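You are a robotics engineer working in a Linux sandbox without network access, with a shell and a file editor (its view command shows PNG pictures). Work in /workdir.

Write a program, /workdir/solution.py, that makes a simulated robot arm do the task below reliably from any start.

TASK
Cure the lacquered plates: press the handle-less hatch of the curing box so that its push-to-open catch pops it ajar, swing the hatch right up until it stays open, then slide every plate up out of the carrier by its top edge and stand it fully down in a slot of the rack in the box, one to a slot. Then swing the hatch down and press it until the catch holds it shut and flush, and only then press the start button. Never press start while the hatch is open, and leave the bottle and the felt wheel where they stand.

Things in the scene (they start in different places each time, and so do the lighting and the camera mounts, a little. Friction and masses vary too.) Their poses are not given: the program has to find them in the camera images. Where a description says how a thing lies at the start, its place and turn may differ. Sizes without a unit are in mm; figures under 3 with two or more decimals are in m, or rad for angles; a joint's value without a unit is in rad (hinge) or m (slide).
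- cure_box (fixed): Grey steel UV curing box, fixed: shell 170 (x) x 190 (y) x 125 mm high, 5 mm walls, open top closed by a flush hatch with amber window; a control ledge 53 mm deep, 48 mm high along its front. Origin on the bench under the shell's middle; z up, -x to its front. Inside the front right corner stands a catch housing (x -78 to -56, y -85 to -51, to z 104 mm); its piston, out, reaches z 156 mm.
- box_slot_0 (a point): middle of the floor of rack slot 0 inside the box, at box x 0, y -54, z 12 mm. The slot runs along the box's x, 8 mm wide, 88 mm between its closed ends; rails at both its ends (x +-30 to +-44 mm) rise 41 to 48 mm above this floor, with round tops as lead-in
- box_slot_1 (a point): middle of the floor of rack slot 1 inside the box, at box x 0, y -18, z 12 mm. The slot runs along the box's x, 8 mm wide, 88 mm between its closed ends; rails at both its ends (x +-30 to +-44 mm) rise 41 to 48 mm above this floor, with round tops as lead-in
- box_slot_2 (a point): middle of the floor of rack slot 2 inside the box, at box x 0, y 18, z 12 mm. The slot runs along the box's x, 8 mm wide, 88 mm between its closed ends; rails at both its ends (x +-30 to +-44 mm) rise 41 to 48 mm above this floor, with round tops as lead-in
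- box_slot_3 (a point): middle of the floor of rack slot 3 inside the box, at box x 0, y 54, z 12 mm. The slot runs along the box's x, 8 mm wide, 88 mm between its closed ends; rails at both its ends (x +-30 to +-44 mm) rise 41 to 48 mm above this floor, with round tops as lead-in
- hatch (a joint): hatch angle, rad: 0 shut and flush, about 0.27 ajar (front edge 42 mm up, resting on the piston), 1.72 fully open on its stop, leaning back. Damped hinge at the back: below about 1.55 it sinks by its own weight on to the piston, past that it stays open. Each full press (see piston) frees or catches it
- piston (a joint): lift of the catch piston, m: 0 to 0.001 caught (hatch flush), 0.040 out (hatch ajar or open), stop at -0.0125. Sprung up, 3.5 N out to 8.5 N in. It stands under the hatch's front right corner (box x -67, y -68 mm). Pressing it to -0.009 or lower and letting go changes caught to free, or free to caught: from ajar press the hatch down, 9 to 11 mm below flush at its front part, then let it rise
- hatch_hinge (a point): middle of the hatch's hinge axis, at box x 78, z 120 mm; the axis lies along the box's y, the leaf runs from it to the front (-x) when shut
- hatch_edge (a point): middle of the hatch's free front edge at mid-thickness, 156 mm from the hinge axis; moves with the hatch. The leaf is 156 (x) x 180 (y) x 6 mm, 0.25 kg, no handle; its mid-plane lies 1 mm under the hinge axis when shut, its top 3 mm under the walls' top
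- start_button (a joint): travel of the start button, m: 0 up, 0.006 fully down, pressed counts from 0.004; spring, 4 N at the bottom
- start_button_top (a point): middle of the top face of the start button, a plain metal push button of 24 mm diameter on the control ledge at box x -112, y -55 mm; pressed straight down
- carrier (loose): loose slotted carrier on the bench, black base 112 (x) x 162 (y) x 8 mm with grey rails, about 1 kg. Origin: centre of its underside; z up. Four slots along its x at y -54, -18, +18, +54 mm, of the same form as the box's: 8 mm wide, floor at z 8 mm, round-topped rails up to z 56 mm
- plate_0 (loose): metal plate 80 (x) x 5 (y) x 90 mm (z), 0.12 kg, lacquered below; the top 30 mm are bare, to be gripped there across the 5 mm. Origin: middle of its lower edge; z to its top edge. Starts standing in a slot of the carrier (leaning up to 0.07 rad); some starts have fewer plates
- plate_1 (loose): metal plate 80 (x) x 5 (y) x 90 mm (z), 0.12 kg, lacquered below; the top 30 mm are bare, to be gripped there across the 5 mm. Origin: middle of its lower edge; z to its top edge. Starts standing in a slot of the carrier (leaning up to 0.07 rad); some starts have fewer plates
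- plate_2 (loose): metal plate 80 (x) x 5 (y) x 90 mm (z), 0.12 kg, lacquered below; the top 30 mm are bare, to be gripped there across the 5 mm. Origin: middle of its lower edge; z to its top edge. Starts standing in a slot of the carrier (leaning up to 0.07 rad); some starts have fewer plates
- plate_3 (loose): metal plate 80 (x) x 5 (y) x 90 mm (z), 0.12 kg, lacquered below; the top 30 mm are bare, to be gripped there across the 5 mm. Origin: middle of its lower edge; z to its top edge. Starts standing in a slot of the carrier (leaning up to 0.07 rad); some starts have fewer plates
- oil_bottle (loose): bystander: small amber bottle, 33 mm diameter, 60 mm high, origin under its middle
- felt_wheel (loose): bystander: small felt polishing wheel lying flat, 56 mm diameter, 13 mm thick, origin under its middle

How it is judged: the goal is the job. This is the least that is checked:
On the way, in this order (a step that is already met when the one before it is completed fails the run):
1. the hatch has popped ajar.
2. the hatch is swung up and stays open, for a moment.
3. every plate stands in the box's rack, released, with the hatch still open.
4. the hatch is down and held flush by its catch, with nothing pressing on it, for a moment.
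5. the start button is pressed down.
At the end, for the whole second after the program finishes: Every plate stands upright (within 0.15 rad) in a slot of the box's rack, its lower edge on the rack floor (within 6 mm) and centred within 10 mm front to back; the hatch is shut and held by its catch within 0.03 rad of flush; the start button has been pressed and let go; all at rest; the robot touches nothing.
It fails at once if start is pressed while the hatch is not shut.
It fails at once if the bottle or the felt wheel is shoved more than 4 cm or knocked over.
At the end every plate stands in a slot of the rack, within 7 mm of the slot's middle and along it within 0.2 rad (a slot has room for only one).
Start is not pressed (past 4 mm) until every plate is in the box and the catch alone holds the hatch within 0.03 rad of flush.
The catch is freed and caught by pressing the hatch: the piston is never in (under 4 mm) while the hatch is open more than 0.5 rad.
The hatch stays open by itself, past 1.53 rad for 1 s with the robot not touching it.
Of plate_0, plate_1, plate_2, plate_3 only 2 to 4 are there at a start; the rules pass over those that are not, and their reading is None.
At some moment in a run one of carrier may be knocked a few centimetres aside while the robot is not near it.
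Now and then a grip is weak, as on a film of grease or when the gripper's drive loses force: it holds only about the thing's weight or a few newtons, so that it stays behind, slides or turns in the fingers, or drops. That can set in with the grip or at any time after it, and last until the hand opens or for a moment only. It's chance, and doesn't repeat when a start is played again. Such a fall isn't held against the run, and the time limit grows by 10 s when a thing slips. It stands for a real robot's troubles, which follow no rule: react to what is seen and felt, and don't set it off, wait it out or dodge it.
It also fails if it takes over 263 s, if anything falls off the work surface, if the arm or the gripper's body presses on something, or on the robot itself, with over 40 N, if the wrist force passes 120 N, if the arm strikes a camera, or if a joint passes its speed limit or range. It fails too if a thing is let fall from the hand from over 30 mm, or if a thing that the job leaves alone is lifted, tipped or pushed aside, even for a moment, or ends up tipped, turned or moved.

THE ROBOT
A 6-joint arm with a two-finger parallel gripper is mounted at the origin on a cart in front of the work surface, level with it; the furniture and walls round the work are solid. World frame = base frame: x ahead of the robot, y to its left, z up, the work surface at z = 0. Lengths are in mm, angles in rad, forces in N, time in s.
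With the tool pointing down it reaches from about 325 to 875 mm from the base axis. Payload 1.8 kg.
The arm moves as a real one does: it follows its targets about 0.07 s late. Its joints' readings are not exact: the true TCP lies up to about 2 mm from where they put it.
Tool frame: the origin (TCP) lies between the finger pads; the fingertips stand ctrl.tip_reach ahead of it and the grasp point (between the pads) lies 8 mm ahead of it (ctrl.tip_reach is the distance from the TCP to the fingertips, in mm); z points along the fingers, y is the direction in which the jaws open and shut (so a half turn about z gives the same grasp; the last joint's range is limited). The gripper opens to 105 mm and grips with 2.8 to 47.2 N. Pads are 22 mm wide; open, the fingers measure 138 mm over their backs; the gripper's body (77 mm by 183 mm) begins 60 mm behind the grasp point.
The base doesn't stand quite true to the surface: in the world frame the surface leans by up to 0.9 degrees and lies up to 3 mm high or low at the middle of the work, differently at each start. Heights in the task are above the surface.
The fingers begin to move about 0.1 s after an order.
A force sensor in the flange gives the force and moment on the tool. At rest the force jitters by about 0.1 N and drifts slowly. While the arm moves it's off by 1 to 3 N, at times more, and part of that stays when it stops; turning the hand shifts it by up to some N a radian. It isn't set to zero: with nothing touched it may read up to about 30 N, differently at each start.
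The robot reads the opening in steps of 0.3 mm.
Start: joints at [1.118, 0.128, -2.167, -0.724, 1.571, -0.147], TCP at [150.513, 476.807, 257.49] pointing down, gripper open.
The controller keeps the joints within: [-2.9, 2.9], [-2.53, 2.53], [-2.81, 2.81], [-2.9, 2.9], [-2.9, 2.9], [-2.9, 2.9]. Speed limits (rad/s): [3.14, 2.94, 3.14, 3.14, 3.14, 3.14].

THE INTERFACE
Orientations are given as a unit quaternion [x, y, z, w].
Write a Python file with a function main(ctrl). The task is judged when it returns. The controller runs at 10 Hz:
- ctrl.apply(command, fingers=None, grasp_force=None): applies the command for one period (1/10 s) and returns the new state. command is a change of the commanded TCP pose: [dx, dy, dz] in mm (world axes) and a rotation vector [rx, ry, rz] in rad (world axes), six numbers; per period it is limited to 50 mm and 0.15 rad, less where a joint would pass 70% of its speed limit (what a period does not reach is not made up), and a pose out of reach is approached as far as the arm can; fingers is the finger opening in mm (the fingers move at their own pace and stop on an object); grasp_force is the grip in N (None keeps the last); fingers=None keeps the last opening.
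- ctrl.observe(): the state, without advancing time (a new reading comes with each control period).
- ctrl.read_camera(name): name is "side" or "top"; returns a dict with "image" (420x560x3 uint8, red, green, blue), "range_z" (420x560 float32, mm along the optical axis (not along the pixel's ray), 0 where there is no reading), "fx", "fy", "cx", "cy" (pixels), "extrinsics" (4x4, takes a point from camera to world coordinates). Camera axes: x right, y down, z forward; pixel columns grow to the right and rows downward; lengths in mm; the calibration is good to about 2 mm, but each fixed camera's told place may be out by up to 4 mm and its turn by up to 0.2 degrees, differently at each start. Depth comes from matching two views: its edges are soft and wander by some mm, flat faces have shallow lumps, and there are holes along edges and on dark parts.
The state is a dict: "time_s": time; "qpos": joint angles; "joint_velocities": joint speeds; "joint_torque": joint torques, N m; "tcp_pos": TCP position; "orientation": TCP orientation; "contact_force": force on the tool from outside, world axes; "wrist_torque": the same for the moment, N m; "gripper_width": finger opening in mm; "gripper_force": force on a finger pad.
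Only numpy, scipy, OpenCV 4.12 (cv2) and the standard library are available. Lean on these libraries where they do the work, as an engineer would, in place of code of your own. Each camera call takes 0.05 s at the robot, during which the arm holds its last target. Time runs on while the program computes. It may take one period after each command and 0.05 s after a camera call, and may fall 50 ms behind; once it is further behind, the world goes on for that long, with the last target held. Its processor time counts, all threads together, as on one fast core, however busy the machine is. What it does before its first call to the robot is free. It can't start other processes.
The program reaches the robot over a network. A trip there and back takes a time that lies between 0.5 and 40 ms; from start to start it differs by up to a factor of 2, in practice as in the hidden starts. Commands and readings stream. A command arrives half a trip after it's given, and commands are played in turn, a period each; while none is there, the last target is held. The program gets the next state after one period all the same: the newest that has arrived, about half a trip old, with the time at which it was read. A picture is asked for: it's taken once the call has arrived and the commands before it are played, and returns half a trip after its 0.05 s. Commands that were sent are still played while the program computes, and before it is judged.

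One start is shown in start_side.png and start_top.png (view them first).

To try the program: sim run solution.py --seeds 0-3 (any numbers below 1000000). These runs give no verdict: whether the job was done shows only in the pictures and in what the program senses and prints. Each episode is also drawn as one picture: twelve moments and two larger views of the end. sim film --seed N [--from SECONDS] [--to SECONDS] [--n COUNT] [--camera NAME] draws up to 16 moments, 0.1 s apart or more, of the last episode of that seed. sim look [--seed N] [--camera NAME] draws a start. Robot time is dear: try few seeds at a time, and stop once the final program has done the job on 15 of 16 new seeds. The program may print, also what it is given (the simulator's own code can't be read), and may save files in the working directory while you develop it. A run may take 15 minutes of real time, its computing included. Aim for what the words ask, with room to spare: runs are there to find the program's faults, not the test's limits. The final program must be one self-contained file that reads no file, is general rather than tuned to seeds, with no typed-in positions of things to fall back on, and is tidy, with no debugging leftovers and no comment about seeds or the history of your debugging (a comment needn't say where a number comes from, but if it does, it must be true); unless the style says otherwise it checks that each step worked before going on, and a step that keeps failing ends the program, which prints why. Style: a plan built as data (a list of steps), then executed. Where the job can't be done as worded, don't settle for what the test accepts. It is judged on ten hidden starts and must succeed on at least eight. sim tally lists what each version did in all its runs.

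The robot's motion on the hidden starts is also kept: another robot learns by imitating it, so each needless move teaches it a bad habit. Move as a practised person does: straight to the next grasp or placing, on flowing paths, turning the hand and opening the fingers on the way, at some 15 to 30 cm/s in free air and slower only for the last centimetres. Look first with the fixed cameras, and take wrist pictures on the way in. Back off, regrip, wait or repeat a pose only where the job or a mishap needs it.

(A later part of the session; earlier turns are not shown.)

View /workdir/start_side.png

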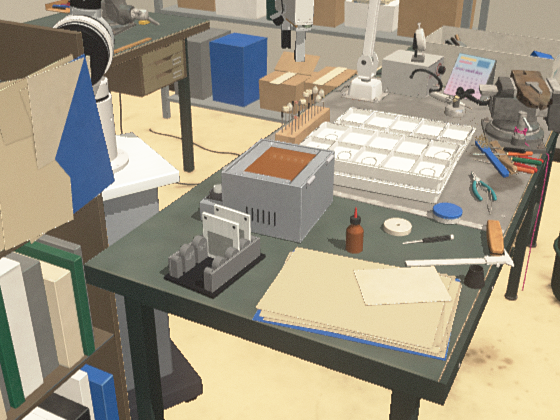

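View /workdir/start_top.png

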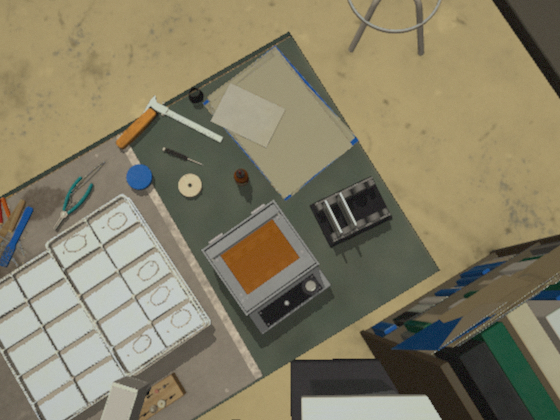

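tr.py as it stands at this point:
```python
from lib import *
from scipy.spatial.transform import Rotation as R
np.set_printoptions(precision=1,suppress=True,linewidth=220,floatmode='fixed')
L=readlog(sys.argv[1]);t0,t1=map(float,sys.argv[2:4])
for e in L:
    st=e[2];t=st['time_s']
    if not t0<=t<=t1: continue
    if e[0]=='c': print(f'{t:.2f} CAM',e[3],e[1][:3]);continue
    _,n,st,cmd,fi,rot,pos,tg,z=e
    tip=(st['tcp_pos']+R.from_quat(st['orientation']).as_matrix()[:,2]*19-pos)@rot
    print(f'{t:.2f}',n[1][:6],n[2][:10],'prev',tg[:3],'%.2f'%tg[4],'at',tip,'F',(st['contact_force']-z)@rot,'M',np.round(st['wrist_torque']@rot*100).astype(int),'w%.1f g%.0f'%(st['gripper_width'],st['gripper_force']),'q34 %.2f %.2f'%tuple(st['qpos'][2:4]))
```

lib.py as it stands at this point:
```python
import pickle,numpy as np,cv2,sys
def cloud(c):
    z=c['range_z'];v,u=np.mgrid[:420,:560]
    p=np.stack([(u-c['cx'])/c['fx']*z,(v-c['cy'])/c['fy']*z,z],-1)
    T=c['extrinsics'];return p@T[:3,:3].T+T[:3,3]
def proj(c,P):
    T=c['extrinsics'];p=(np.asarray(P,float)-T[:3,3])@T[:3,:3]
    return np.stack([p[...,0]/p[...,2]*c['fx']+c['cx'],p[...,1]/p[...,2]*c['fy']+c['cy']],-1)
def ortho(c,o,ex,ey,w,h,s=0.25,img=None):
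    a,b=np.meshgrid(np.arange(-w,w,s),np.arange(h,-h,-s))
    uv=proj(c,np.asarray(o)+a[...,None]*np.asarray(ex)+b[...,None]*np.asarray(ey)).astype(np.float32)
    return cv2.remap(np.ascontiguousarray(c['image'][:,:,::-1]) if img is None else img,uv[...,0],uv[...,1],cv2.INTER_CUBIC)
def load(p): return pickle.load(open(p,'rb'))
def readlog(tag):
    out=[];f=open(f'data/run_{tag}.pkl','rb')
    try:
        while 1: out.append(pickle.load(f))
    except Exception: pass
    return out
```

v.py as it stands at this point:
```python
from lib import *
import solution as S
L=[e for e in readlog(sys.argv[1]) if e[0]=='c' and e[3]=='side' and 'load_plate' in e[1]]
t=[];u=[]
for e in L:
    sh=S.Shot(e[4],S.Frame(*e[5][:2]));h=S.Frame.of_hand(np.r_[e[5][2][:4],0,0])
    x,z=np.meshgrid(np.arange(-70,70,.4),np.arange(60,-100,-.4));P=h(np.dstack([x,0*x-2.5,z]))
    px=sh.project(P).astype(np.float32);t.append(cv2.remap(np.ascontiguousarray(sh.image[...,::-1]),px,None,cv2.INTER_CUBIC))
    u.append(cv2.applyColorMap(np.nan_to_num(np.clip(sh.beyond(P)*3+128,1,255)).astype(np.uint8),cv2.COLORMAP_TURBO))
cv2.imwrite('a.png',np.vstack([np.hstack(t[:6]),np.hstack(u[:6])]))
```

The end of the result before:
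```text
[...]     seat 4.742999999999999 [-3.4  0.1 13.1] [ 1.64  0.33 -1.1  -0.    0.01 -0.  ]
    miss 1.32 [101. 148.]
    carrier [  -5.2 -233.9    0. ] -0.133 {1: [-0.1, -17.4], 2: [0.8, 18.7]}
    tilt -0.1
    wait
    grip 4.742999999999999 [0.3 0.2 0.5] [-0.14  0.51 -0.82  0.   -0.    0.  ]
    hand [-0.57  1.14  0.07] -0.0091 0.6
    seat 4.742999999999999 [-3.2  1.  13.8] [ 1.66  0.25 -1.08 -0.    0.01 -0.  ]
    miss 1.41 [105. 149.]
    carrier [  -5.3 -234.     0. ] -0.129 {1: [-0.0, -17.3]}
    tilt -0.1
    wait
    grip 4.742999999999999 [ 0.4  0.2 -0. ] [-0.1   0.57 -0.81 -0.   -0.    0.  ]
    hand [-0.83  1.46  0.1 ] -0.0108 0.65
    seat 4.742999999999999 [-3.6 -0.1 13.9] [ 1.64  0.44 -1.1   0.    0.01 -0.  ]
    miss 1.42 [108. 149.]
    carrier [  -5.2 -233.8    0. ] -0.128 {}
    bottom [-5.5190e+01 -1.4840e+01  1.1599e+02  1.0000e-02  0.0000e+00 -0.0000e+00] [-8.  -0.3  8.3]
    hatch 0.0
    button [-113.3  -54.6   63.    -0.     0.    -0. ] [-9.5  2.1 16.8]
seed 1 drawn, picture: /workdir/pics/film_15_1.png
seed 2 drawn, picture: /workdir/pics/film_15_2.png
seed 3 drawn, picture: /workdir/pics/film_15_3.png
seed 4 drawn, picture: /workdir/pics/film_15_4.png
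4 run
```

```bash
cd /workdir; python3 tr.py 354952 15 23 | cut -c1-150; cat > v.py <<'E'
from lib import *
t=[]
for tag in sys.argv[1:]:
  for e in [e for e in readlog(tag) if e[0]=='c' and e[3]=='top'][1:5]:
    t.append(cv2.resize(e[4]['image'][130:380,170:440,::-1],None,fx=2,fy=2,interpolation=cv2.INTER_CUBIC))
while len(t)%4:t.append(t[0]*0)
cv2.imwrite('a.png',np.vstack([np.hstack(t[k:k+4]) for k in range(0,len(t),4)]))
E
python3 v.py 354952 388248 353126
```

View /workdir/a.png

```text
15.05 feel_d load_plate prev [ 0.0 54.0 74.0] -0.10 at [ 0.8 54.3 75.0] F [-2.4  0.3 10.6] M [ 5 85 -3] w4.7 g40 q34 -2.11 -1.05
Traceback (most recent call last):
  File "/workdir/tr.py", line 11, in <module>
    print(f'{t:.2f}',n[1][:6],n[2][:10],'prev',tg[:3],'%.2f'%tg[4],'at',tip,'F',(st['contact_force']-z)@rot,'M',np.round(st['wrist_torque']@rot*100).astype(int),'w%.1f g%.0f'%(st['gripper_width'],st['gripper_force']),'q34 %.2f %.2f'%tuple(st['qpos'][2:4]))
                              ~^^^
IndexError: list index out of range
```

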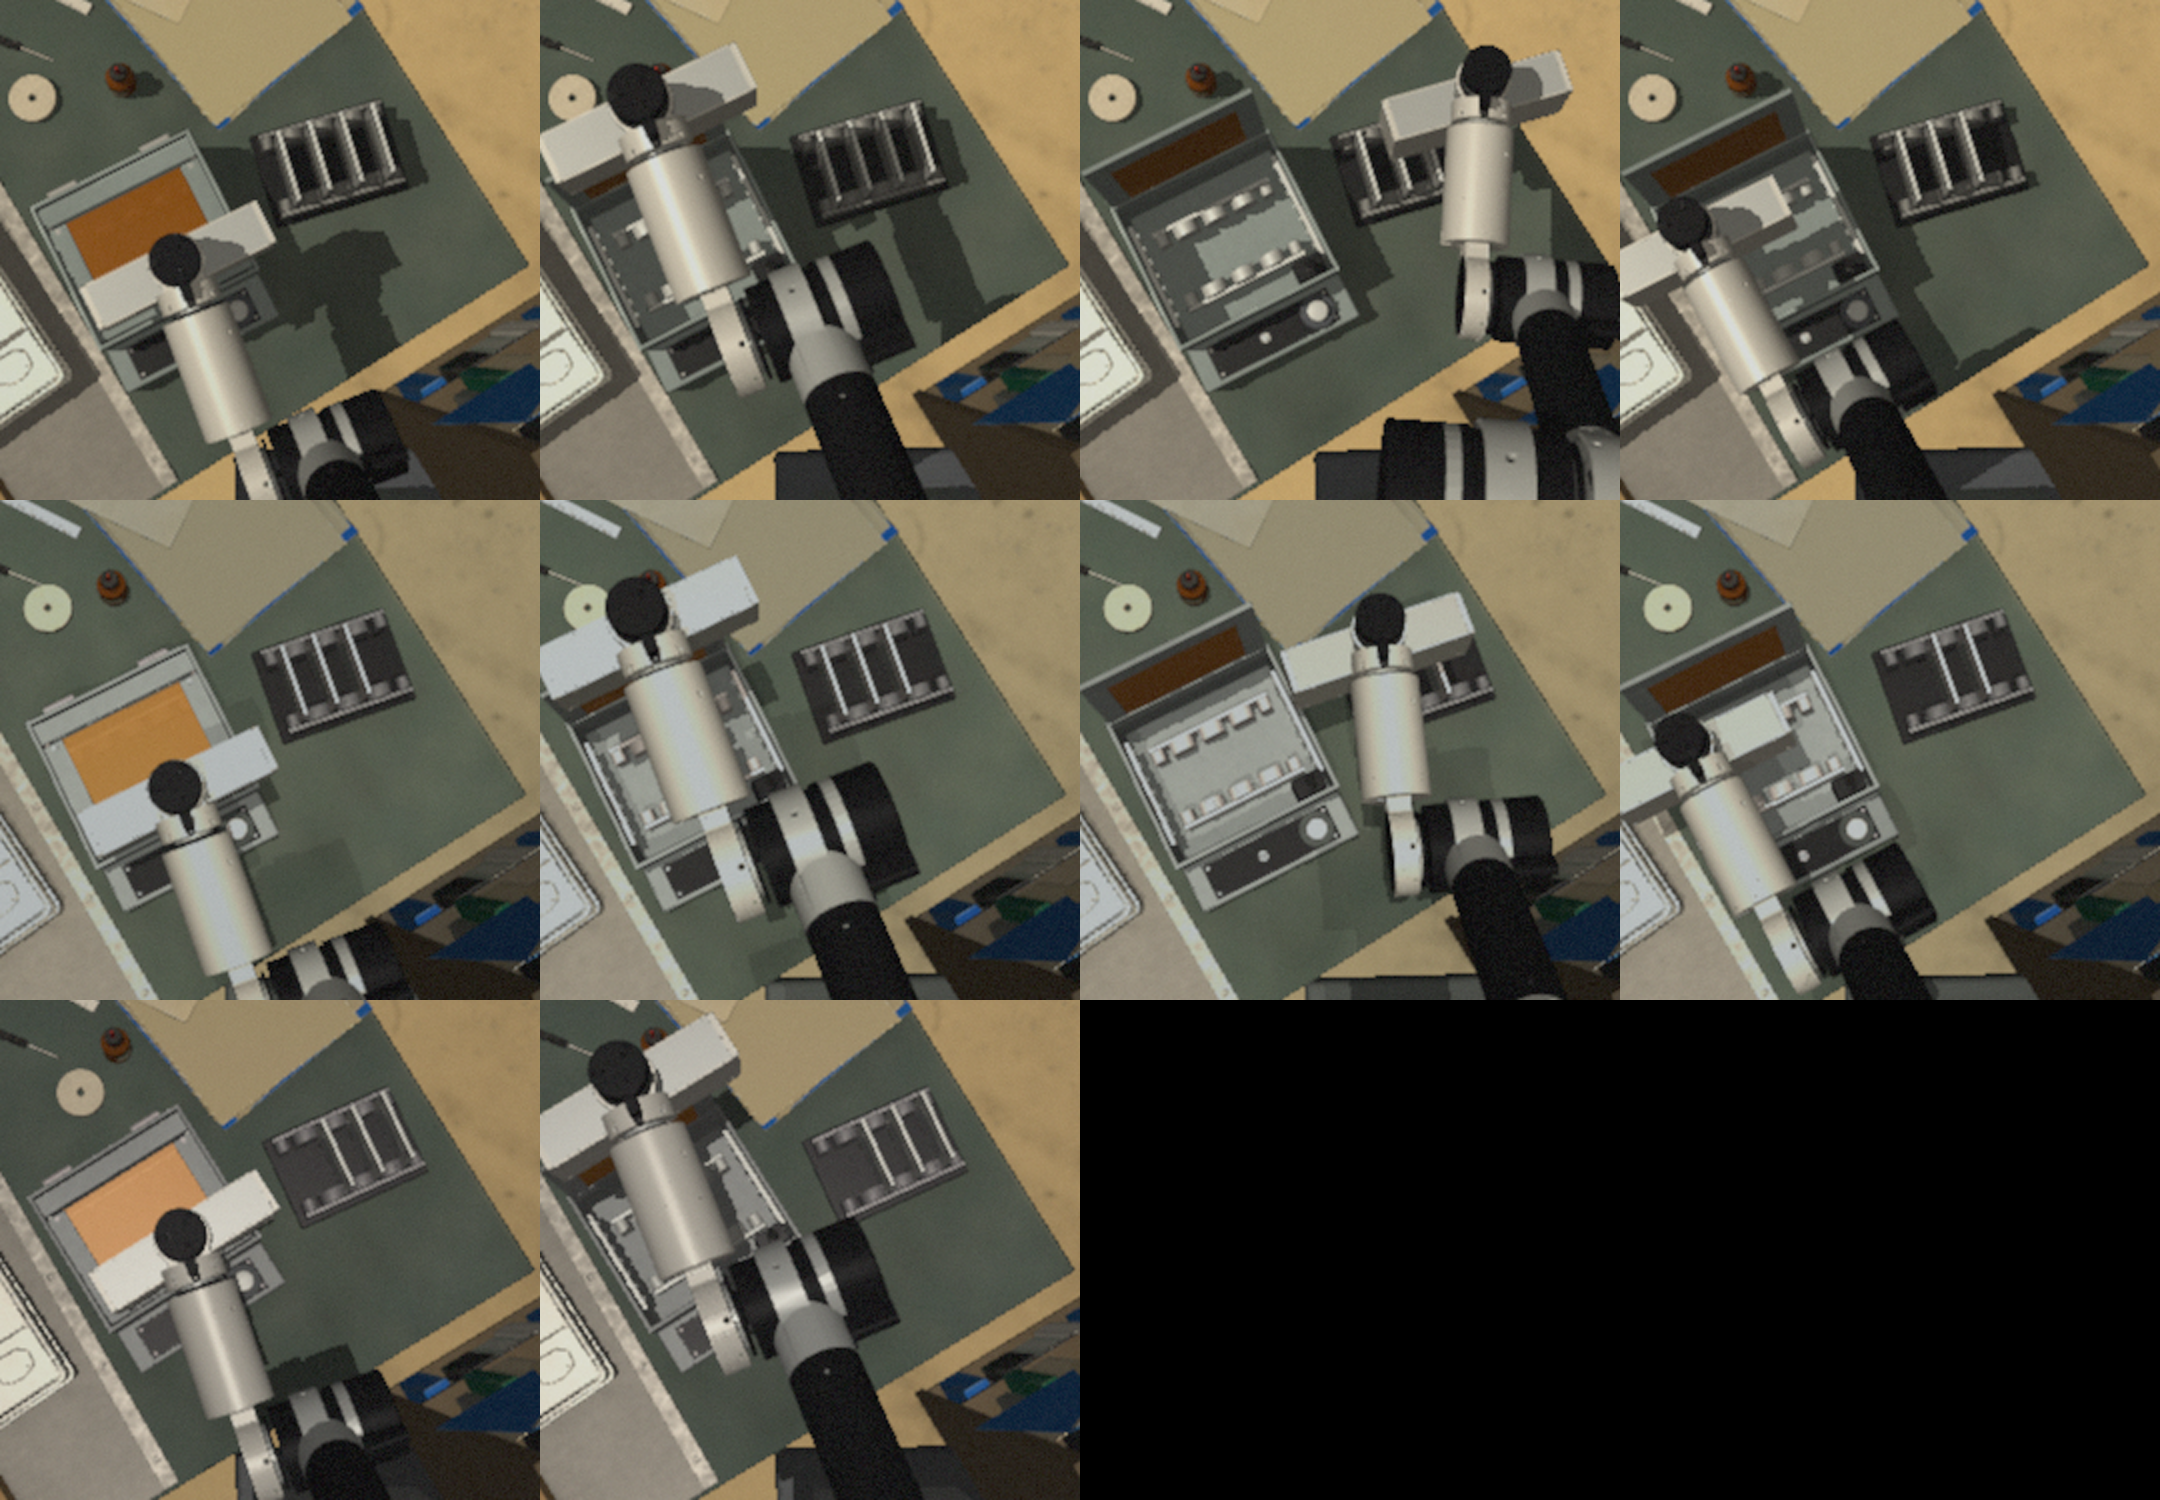

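```bash
cd /workdir; sed -i "s/n\[1\]\[:6\],n\[2\]\[:10\]/n[1][:6],(n+[''])[2][:10]/" tr.py; python3 tr.py 354952 15.4 21 | cut -c1-150; python3 tr.py 388248 36.5 40 | cut -c1-150; sim film --seed 2 --from 16.5 --to 20 --n 12
```

```text
15.42 move lower_hatc prev [ 0.0 54.0 75.0] -0.10 at [-0.1 54.4 74.0] F [0.4 0.0 1.1] M [ 8 -9 -4] w19.0 g0 q34 -2.11 -1.05
15.52 move lower_hatc prev [ 0.0 54.0 78.9] -0.10 at [-2.5 54.3 76.8] F [-0.1  0.1  0.0] M [ 11 -11  -3] w19.0 g0 q34 -2.11 -1.03
15.62 move lower_hatc prev [ 0.0 54.0 90.5] -0.10 at [-5.1 54.3 88.3] F [-0.3 -0.8  0.8] M [ 11 -11  -5] w19.0 g0 q34 -2.11 -0.99
15.72 move lower_hatc prev [  0.0  54.0 109.0] -0.10 at [ -5.8  54.5 107.4] F [1.0 0.2 0.6] M [ 10 -10  -4] w19.0 g0 q34 -2.10 -0.93
15.82 move lower_hatc prev [  0.0  54.0 128.6] -0.10 at [ -4.4  54.8 129.0] F [0.1 0.7 1.8] M [ 9 -9 -4] w19.0 g0 q34 -2.09 -0.87
15.92 move lower_hatc prev [  0.9  52.1 148.1] -0.10 at [ -3.1  55.0 149.0] F [0.7 2.2 0.9] M [16 -7 -4] w19.0 g0 q34 -2.07 -0.82
16.02 move lower_hatc prev [  3.8  46.0 166.0] -0.09 at [ -0.3  50.7 167.0] F [-0.2 -0.0  0.9] M [14 -8 -4] w19.0 g0 q34 -2.05 -0.77
16.12 move lower_hatc prev [  8.4  36.2 185.5] -0.08 at [  4.3  41.5 186.0] F [-0.7  1.4 -0.3] M [12 -8 -4] w19.0 g0 q34 -2.03 -0.73
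16.22 move lower_hatc prev [ 13.9  24.7 208.7] -0.06 at [ 10.2  30.2 208.6] F [-0.5  0.3  0.7] M [10 -7 -4] w19.0 g0 q34 -2.00 -0.68
16.32 move lower_hatc prev [ 19.4  13.1 231.8] -0.04 at [ 16.3  18.5 232.4] F [-0.1  0.4  1.4] M [10 -5 -5] w19.0 g0 q34 -1.97 -0.63
16.42 move lower_hatc prev [ 24.8   1.5 255.0] -0.03 at [ 22.2   6.9 255.7] F [ 0.2 -0.2  1.1] M [11 -5 -4] w19.0 g0 q34 -1.94 -0.58
16.52 move lower_hatc prev [ 30.3 -10.1 278.2] -0.01 at [ 27.9  -4.4 278.3] F [-0.6 -0.7  1.4] M [ 9 -4 -4] w19.0 g0 q34 -1.90 -0.53
16.62 move lower_hatc prev [ 35.0 -20.0 298.0] 0.00 at [ 37.4 -12.5 298.2] F [-2.4 -0.2  0.1] M [ 2 10 -5] w19.0 g0 q34 -1.85 -0.49
16.72 move lower_hatc prev [ 59.1 -20.0 298.0] 0.00 at [ 62.0 -14.5 307.4] F [-2.2 -0.2  2.4] M [ 9  0 -4] w10.0 g0 q34 -1.78 -0.47
16.82 move lower_hatc prev [ 86.9 -20.0 298.0] 0.00 at [ 88.4 -16.7 302.2] F [-1.1  0.3  1.7] M [ 9 -9 -5] w1.1 g0 q34 -1.69 -0.45
16.92 move lower_hatc prev [108.9 -20.0 297.9] 0.00 at [108.8 -18.4 296.4] F [ 0.4 -0.8  2.8] M [ 9 -9 -4] w0.6 g0 q34 -1.63 -0.43
17.02 move lower_hatc prev [121.8 -20.0 293.1] 0.00 at [118.9 -19.3 288.4] F [ 1.2 -0.1  1.7] M [ 9 -8 -4] w0.6 g0 q34 -1.60 -0.43
17.12 move lower_hatc prev [125.3 -20.0 279.0] 0.00 at [124.7 -19.3 279.1] F [1.0 1.3 2.1] M [  8 -10  -5] w0.6 g0 q34 -1.60 -0.47
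17.22 move lower_hatc prev [124.3 -20.0 262.6] 0.00 at [122.6 -19.0 264.9] F [0.5 0.7 0.3] M [ 8 -6 -4] w0.6 g0 q34 -1.63 -0.51
17.32 move lower_hatc prev [117.4 -20.0 255.8] 0.00 at [113.3 -18.4 253.7] F [4.6 0.7 2.3] M [  1 -73   0] w0.6 g2 q34 -1.67 -0.53
17.42 move lower_hatc prev [102.1 -20.0 257.7] 0.00 at [ 97.2 -17.2 251.8] F [1.7 0.6 0.1] M [  8 -17  -2] w0.6 g0 q34 -1.73 -0.55
17.52 move lower_hatc prev [ 82.2 -20.0 259.5] 0.00 at [ 77.8 -15.6 255.9] F [1.0 0.3 1.0] M [  7 -13  -2] w0.6 g0 q34 -1.79 -0.57
17.62 move lower_hatc prev [ 62.3 -20.0 257.1] 0.00 at [ 58.3 -14.1 256.0] F [ 1.0 -0.6  2.7] M [ 5 -9 -3] w0.6 g0 q34 -1.86 -0.60
17.72 move lower_hatc prev [ 42.9 -20.0 251.9] 0.00 at [ 39.0 -12.7 250.6] F [0.0 0.1 1.1] M [ 9 -4 -2] w0.6 g0 q34 -1.93 -0.64
17.82 move lower_hatc prev [ 24.5 -20.0 244.0] 0.00 at [ 20.8 -12.7 242.0] F [ 0.9 -0.0  1.6] M [ 8 -2 -3] w0.6 g0 q34 -2.00 -0.68
17.92 move lower_hatc prev [  7.5 -20.0 233.4] 0.00 at [  4.1 -12.9 231.2] F [-0.3 -0.5  1.7] M [10 -2 -3] w0.6 g0 q34 -2.07 -0.73
18.02 move lower_hatc prev [ -7.9 -20.0 220.6] 0.00 at [-10.7 -13.1 218.2] F [-1.1 -0.7  2.4] M [ 8 -1 -3] w0.6 g0 q34 -2.13 -0.79
18.12 move lower_hatc prev [-21.3 -20.0 205.7] 0.00 at [-23.2 -13.3 205.9] F [0.8 0.4 1.6] M [ 8  0 -3] w0.6 g0 q34 -2.19 -0.86
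18.22 move lower_hatc prev [-32.5 -20.0 189.0] 0.00 at [-33.1 -13.4 191.6] F [ 0.5 -0.4  1.7] M [ 9  0 -3] w0.6 g0 q34 -2.24 -0.93
18.32 move lower_hatc prev [-40.8 -20.0 172.5] 0.00 at [-42.8 -13.5 174.8] F [ 1.3  0.3 -0.5] M [ 8 -6 -2] w0.6 g0 q34 -2.29 -1.00
18.42 move lower_hatc prev [-52.4 -20.0 163.4] 0.00 at [-52.7 -13.6 163.7] F [-1.3  0.8 -0.7] M [10  3 -4] w0.6 g0 q34 -2.33 -1.05
18.52 move lower_hatc prev [-56.0 -20.0 151.5] 0.00 at [-54.5 -13.8 155.6] F [-4.4  1.7  7.1] M [17 96 -3] w0.6 g4 q34 -2.35 -1.10
18.62 move lower_hatc prev [-56.0 -20.0 143.5] 0.00 at [-54.7 -13.8 146.6] F [-6.5  1.1  8.1] M [ 18 109  -3] w0.6 g4 q34 -2.35 -1.13
18.72 move lower_hatc prev [-56.0 -20.0 135.5] 0.00 at [-54.7 -14.0 138.4] F [-6.5  1.3  8.4] M [ 21 126  -2] w0.6 g4 q34 -2.36 -1.17
18.82 move lower_hatc prev [-56.0 -20.0 127.6] 0.00 at [-55.1 -14.0 130.5] F [-7.7  1.6  9.3] M [ 22 154   0] w0.6 g5 q34 -2.37 -1.20
18.92 move latch_hatc prev [-56.0 -20.0 122.0] 0.00 at [-55.6 -14.0 124.6] F [-7.1  1.9  8.2] M [ 30 130  -1] w0.6 g4 q34 -2.37 -1.22
19.02 move latch_hatc prev [-56.0 -20.0 119.8] 0.00 at [-55.6 -14.1 122.2] F [-7.9  2.2  7.3] M [ 32 144  -5] w0.6 g4 q34 -2.37 -1.23
19.12 move latch_hatc prev [-56.0 -20.0 117.3] 0.00 at [-55.3 -14.1 120.6] F [-8.8  1.8  8.7] M [ 28 157  -9] w0.6 g4 q34 -2.37 -1.24
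19.22 move latch_hatc prev [-56.0 -20.0 114.8] 0.00 at [-55.3 -14.1 118.4] F [-9.1  2.4  9.5] M [ 31 153 -14] w0.6 g5 q34 -2.38 -1.24
19.32 move latch_hatc prev [-56.0 -20.0 113.5] 0.00 at [-55.3 -14.1 117.0] F [-8.5  2.7  8.8] M [ 38 146 -10] w0.6 g5 q34 -2.38 -1.25
19.42 hold latch_hatc prev [-56.0 -20.0 112.3] 0.00 at [-55.3 -14.1 116.0] F [-7.0  2.5  7.0] M [ 38 113  -8] w0.6 g4 q34 -2.38 -1.25
19.52 hold latch_hatc prev [-56.0 -20.0 112.3] 0.00 at [-55.3 -14.1 115.8] F [-5.9  2.5  6.2] M [38 98 -7] w0.6 g3 q34 -2.38 -1.25
19.62 move latch_hatc prev [-56.0 -20.0 112.3] 0.00 at [-55.3 -14.1 115.8] F [-6.1  2.5  6.0] M [37 97 -8] w0.6 g3 q34 -2.38 -1.25
19.72 move latch_hatc prev [-56.0 -20.0 115.8] 0.00 at [-55.6 -14.1 117.2] F [4.5 0.3 4.7] M [   8 -106    2] w0.6 g3 q34 -2.38 -1.25
19.82 move latch_hatc prev [-56.0 -20.0 121.6] 0.00 at [-57.5 -13.9 121.7] F [3.5 0.9 3.2] M [ 12 -78   0] w0.6 g2 q34 -2.38 -1.22
19.92 move latch_hatc prev [-56.0 -20.0 127.6] 0.00 at [-58.6 -14.9 128.3] F [1.0 2.8 0.4] M [ 39 -39  -5] w0.6 g1 q34 -2.37 -1.19
20.02 move latch_hatc prev [-56.2 -20.1 138.4] 0.00 at [-60.1 -16.3 138.3] F [-0.9  1.0 -0.5] M [ 18 -11  -5] w0.6 g0 q34 -2.37 -1.15
20.12 move latch_hatc prev [-61.5 -23.2 148.2] 0.00 at [-62.0 -20.7 150.7] F [1.5 1.2 0.7] M [ 12 -14  -4] w0.6 g0 q34 -2.37 -1.13
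20.22 move latch_hatc prev [-74.4 -30.7 150.0] 0.00 at [-75.8 -28.9 152.8] F [3.5 2.8 1.5] M [ 38 -56  -2] w0.6 g2 q34 -2.41 -1.13
20.32 move latch_hatc prev [-93.2 -41.7 150.0] 0.00 at [-94.6 -39.5 150.9] F [-0.5  0.1  0.1] M [ 7  0 -3] w0.6 g0 q34 -2.47 -1.16
20.42 move latch_hatc prev [-107.8  -50.3  146.2] 0.00 at [-107.1  -47.8  147.6] F [-1.6  0.7  0.2] M [ 6  5 -4] w0.6 g0 q34 -2.51 -1.20
20.52 move latch_hatc prev [-114.6  -54.5  134.2] 0.00 at [-110.0  -52.0  139.5] F [-1.7  0.9  0.3] M [ 7  2 -5] w0.6 g0 q34 -2.54 -1.28
20.62 move latch_hatc prev [-115.0  -55.0  113.6] 0.00 at [-110.3  -52.6  118.6] F [ 0.2  1.6 -0.4] M [10 -2 -4] w0.6 g0 q34 -2.56 -1.39
20.72 move latch_hatc prev [-114.4  -55.0   94.9] 0.00 at [-112.6  -52.5   95.6] F [ 0.2  1.2 -1.8] M [ 9 -3 -4] w0.6 g0 q34 -2.57 -1.47
20.82 move latch_hatc prev [-114.1  -55.0   83.8] 0.00 at [-114.0  -52.4   82.7] F [-1.0  1.3 -1.0] M [ 8 -2 -4] w0.6 g0 q34 -2.57 -1.52
20.88 CAM side ['look', 'latch_hatch']
36.52 feel_d press_star prev [-114.0  -55.0   64.4] 0.00 at [-113.5  -54.6   65.1] F [-1.8  0.7  3.9] M [23 42 -9] w0.6 g1 q34 -2.53 -1.53
36.62 feel_d press_star prev [-114.0  -55.0   63.2] 0.00 at [-113.5  -54.6   63.9] F [-1.8  0.5  4.8] M [25 46 -8] w0.6 g2 q34 -2.53 -1.54
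36.73 feel_d press_star prev [-114.0  -55.0   62.0] 0.00 at [-113.3  -54.6   63.0] F [-9.5  2.1 16.8] M [ 54 194  -9] w0.6 g8 q34 -2.53 -1.54
36.83 move press_star prev [-114.0  -55.0   60.8] 0.00 at [-113.3  -54.6   62.8] F [-12.3   3.7  25.0] M [ 83 248  -9] w0.6 g12 q34 -2.53 -1.55
36.92 move press_star prev [-114.0  -55.0   64.5] 0.00 at [-114.8  -54.3   63.9] F [ 3.1 -0.4  2.5] M [  1 -55  -6] w0.6 g2 q34 -2.53 -1.53
37.02 move press_star prev [-114.0  -55.0   75.5] 0.00 at [-118.7  -53.5   72.0] F [ 0.3  0.1 -1.4] M [16  9 -8] w0.6 g0 q34 -2.53 -1.46
37.12 move press_star prev [-114.0  -55.0   93.9] 0.00 at [-120.8  -53.0   90.0] F [-0.5 -1.1 -1.7] M [17  7 -7] w0.6 g0 q34 -2.53 -1.37
37.23 move press_star prev [-114.0  -55.0  117.7] 0.00 at [-118.7  -53.5  115.5] F [-0.2  0.7 -0.8] M [16  7 -8] w0.6 g0 q34 -2.51 -1.26
37.33 move press_star prev [-114.0  -55.0  136.1] 0.00 at [-116.6  -53.9  136.5] F [0.1 0.5 1.3] M [18  6 -7] w0.6 g0 q34 -2.50 -1.18
37.42 move press_star prev [-114.0  -55.0  147.1] 0.00 at [-116.2  -54.0  146.8] F [0.4 0.6 1.1] M [17  8 -8] w0.6 g0 q34 -2.48 -1.13
37.52 hold press_star prev [-114.0  -55.0  150.8] 0.00 at [-116.2  -54.0  148.9] F [-0.0  0.2  0.5] M [16  9 -8] w0.6 g0 q34 -2.48 -1.12
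37.62 hold press_star prev [-114.0  -55.0  150.8] 0.00 at [-115.6  -54.1  149.1] F [0.2 0.2 0.1] M [18  9 -8] w0.6 g0 q34 -2.48 -1.11
picture: /workdir/pics/part_0_2.png
```

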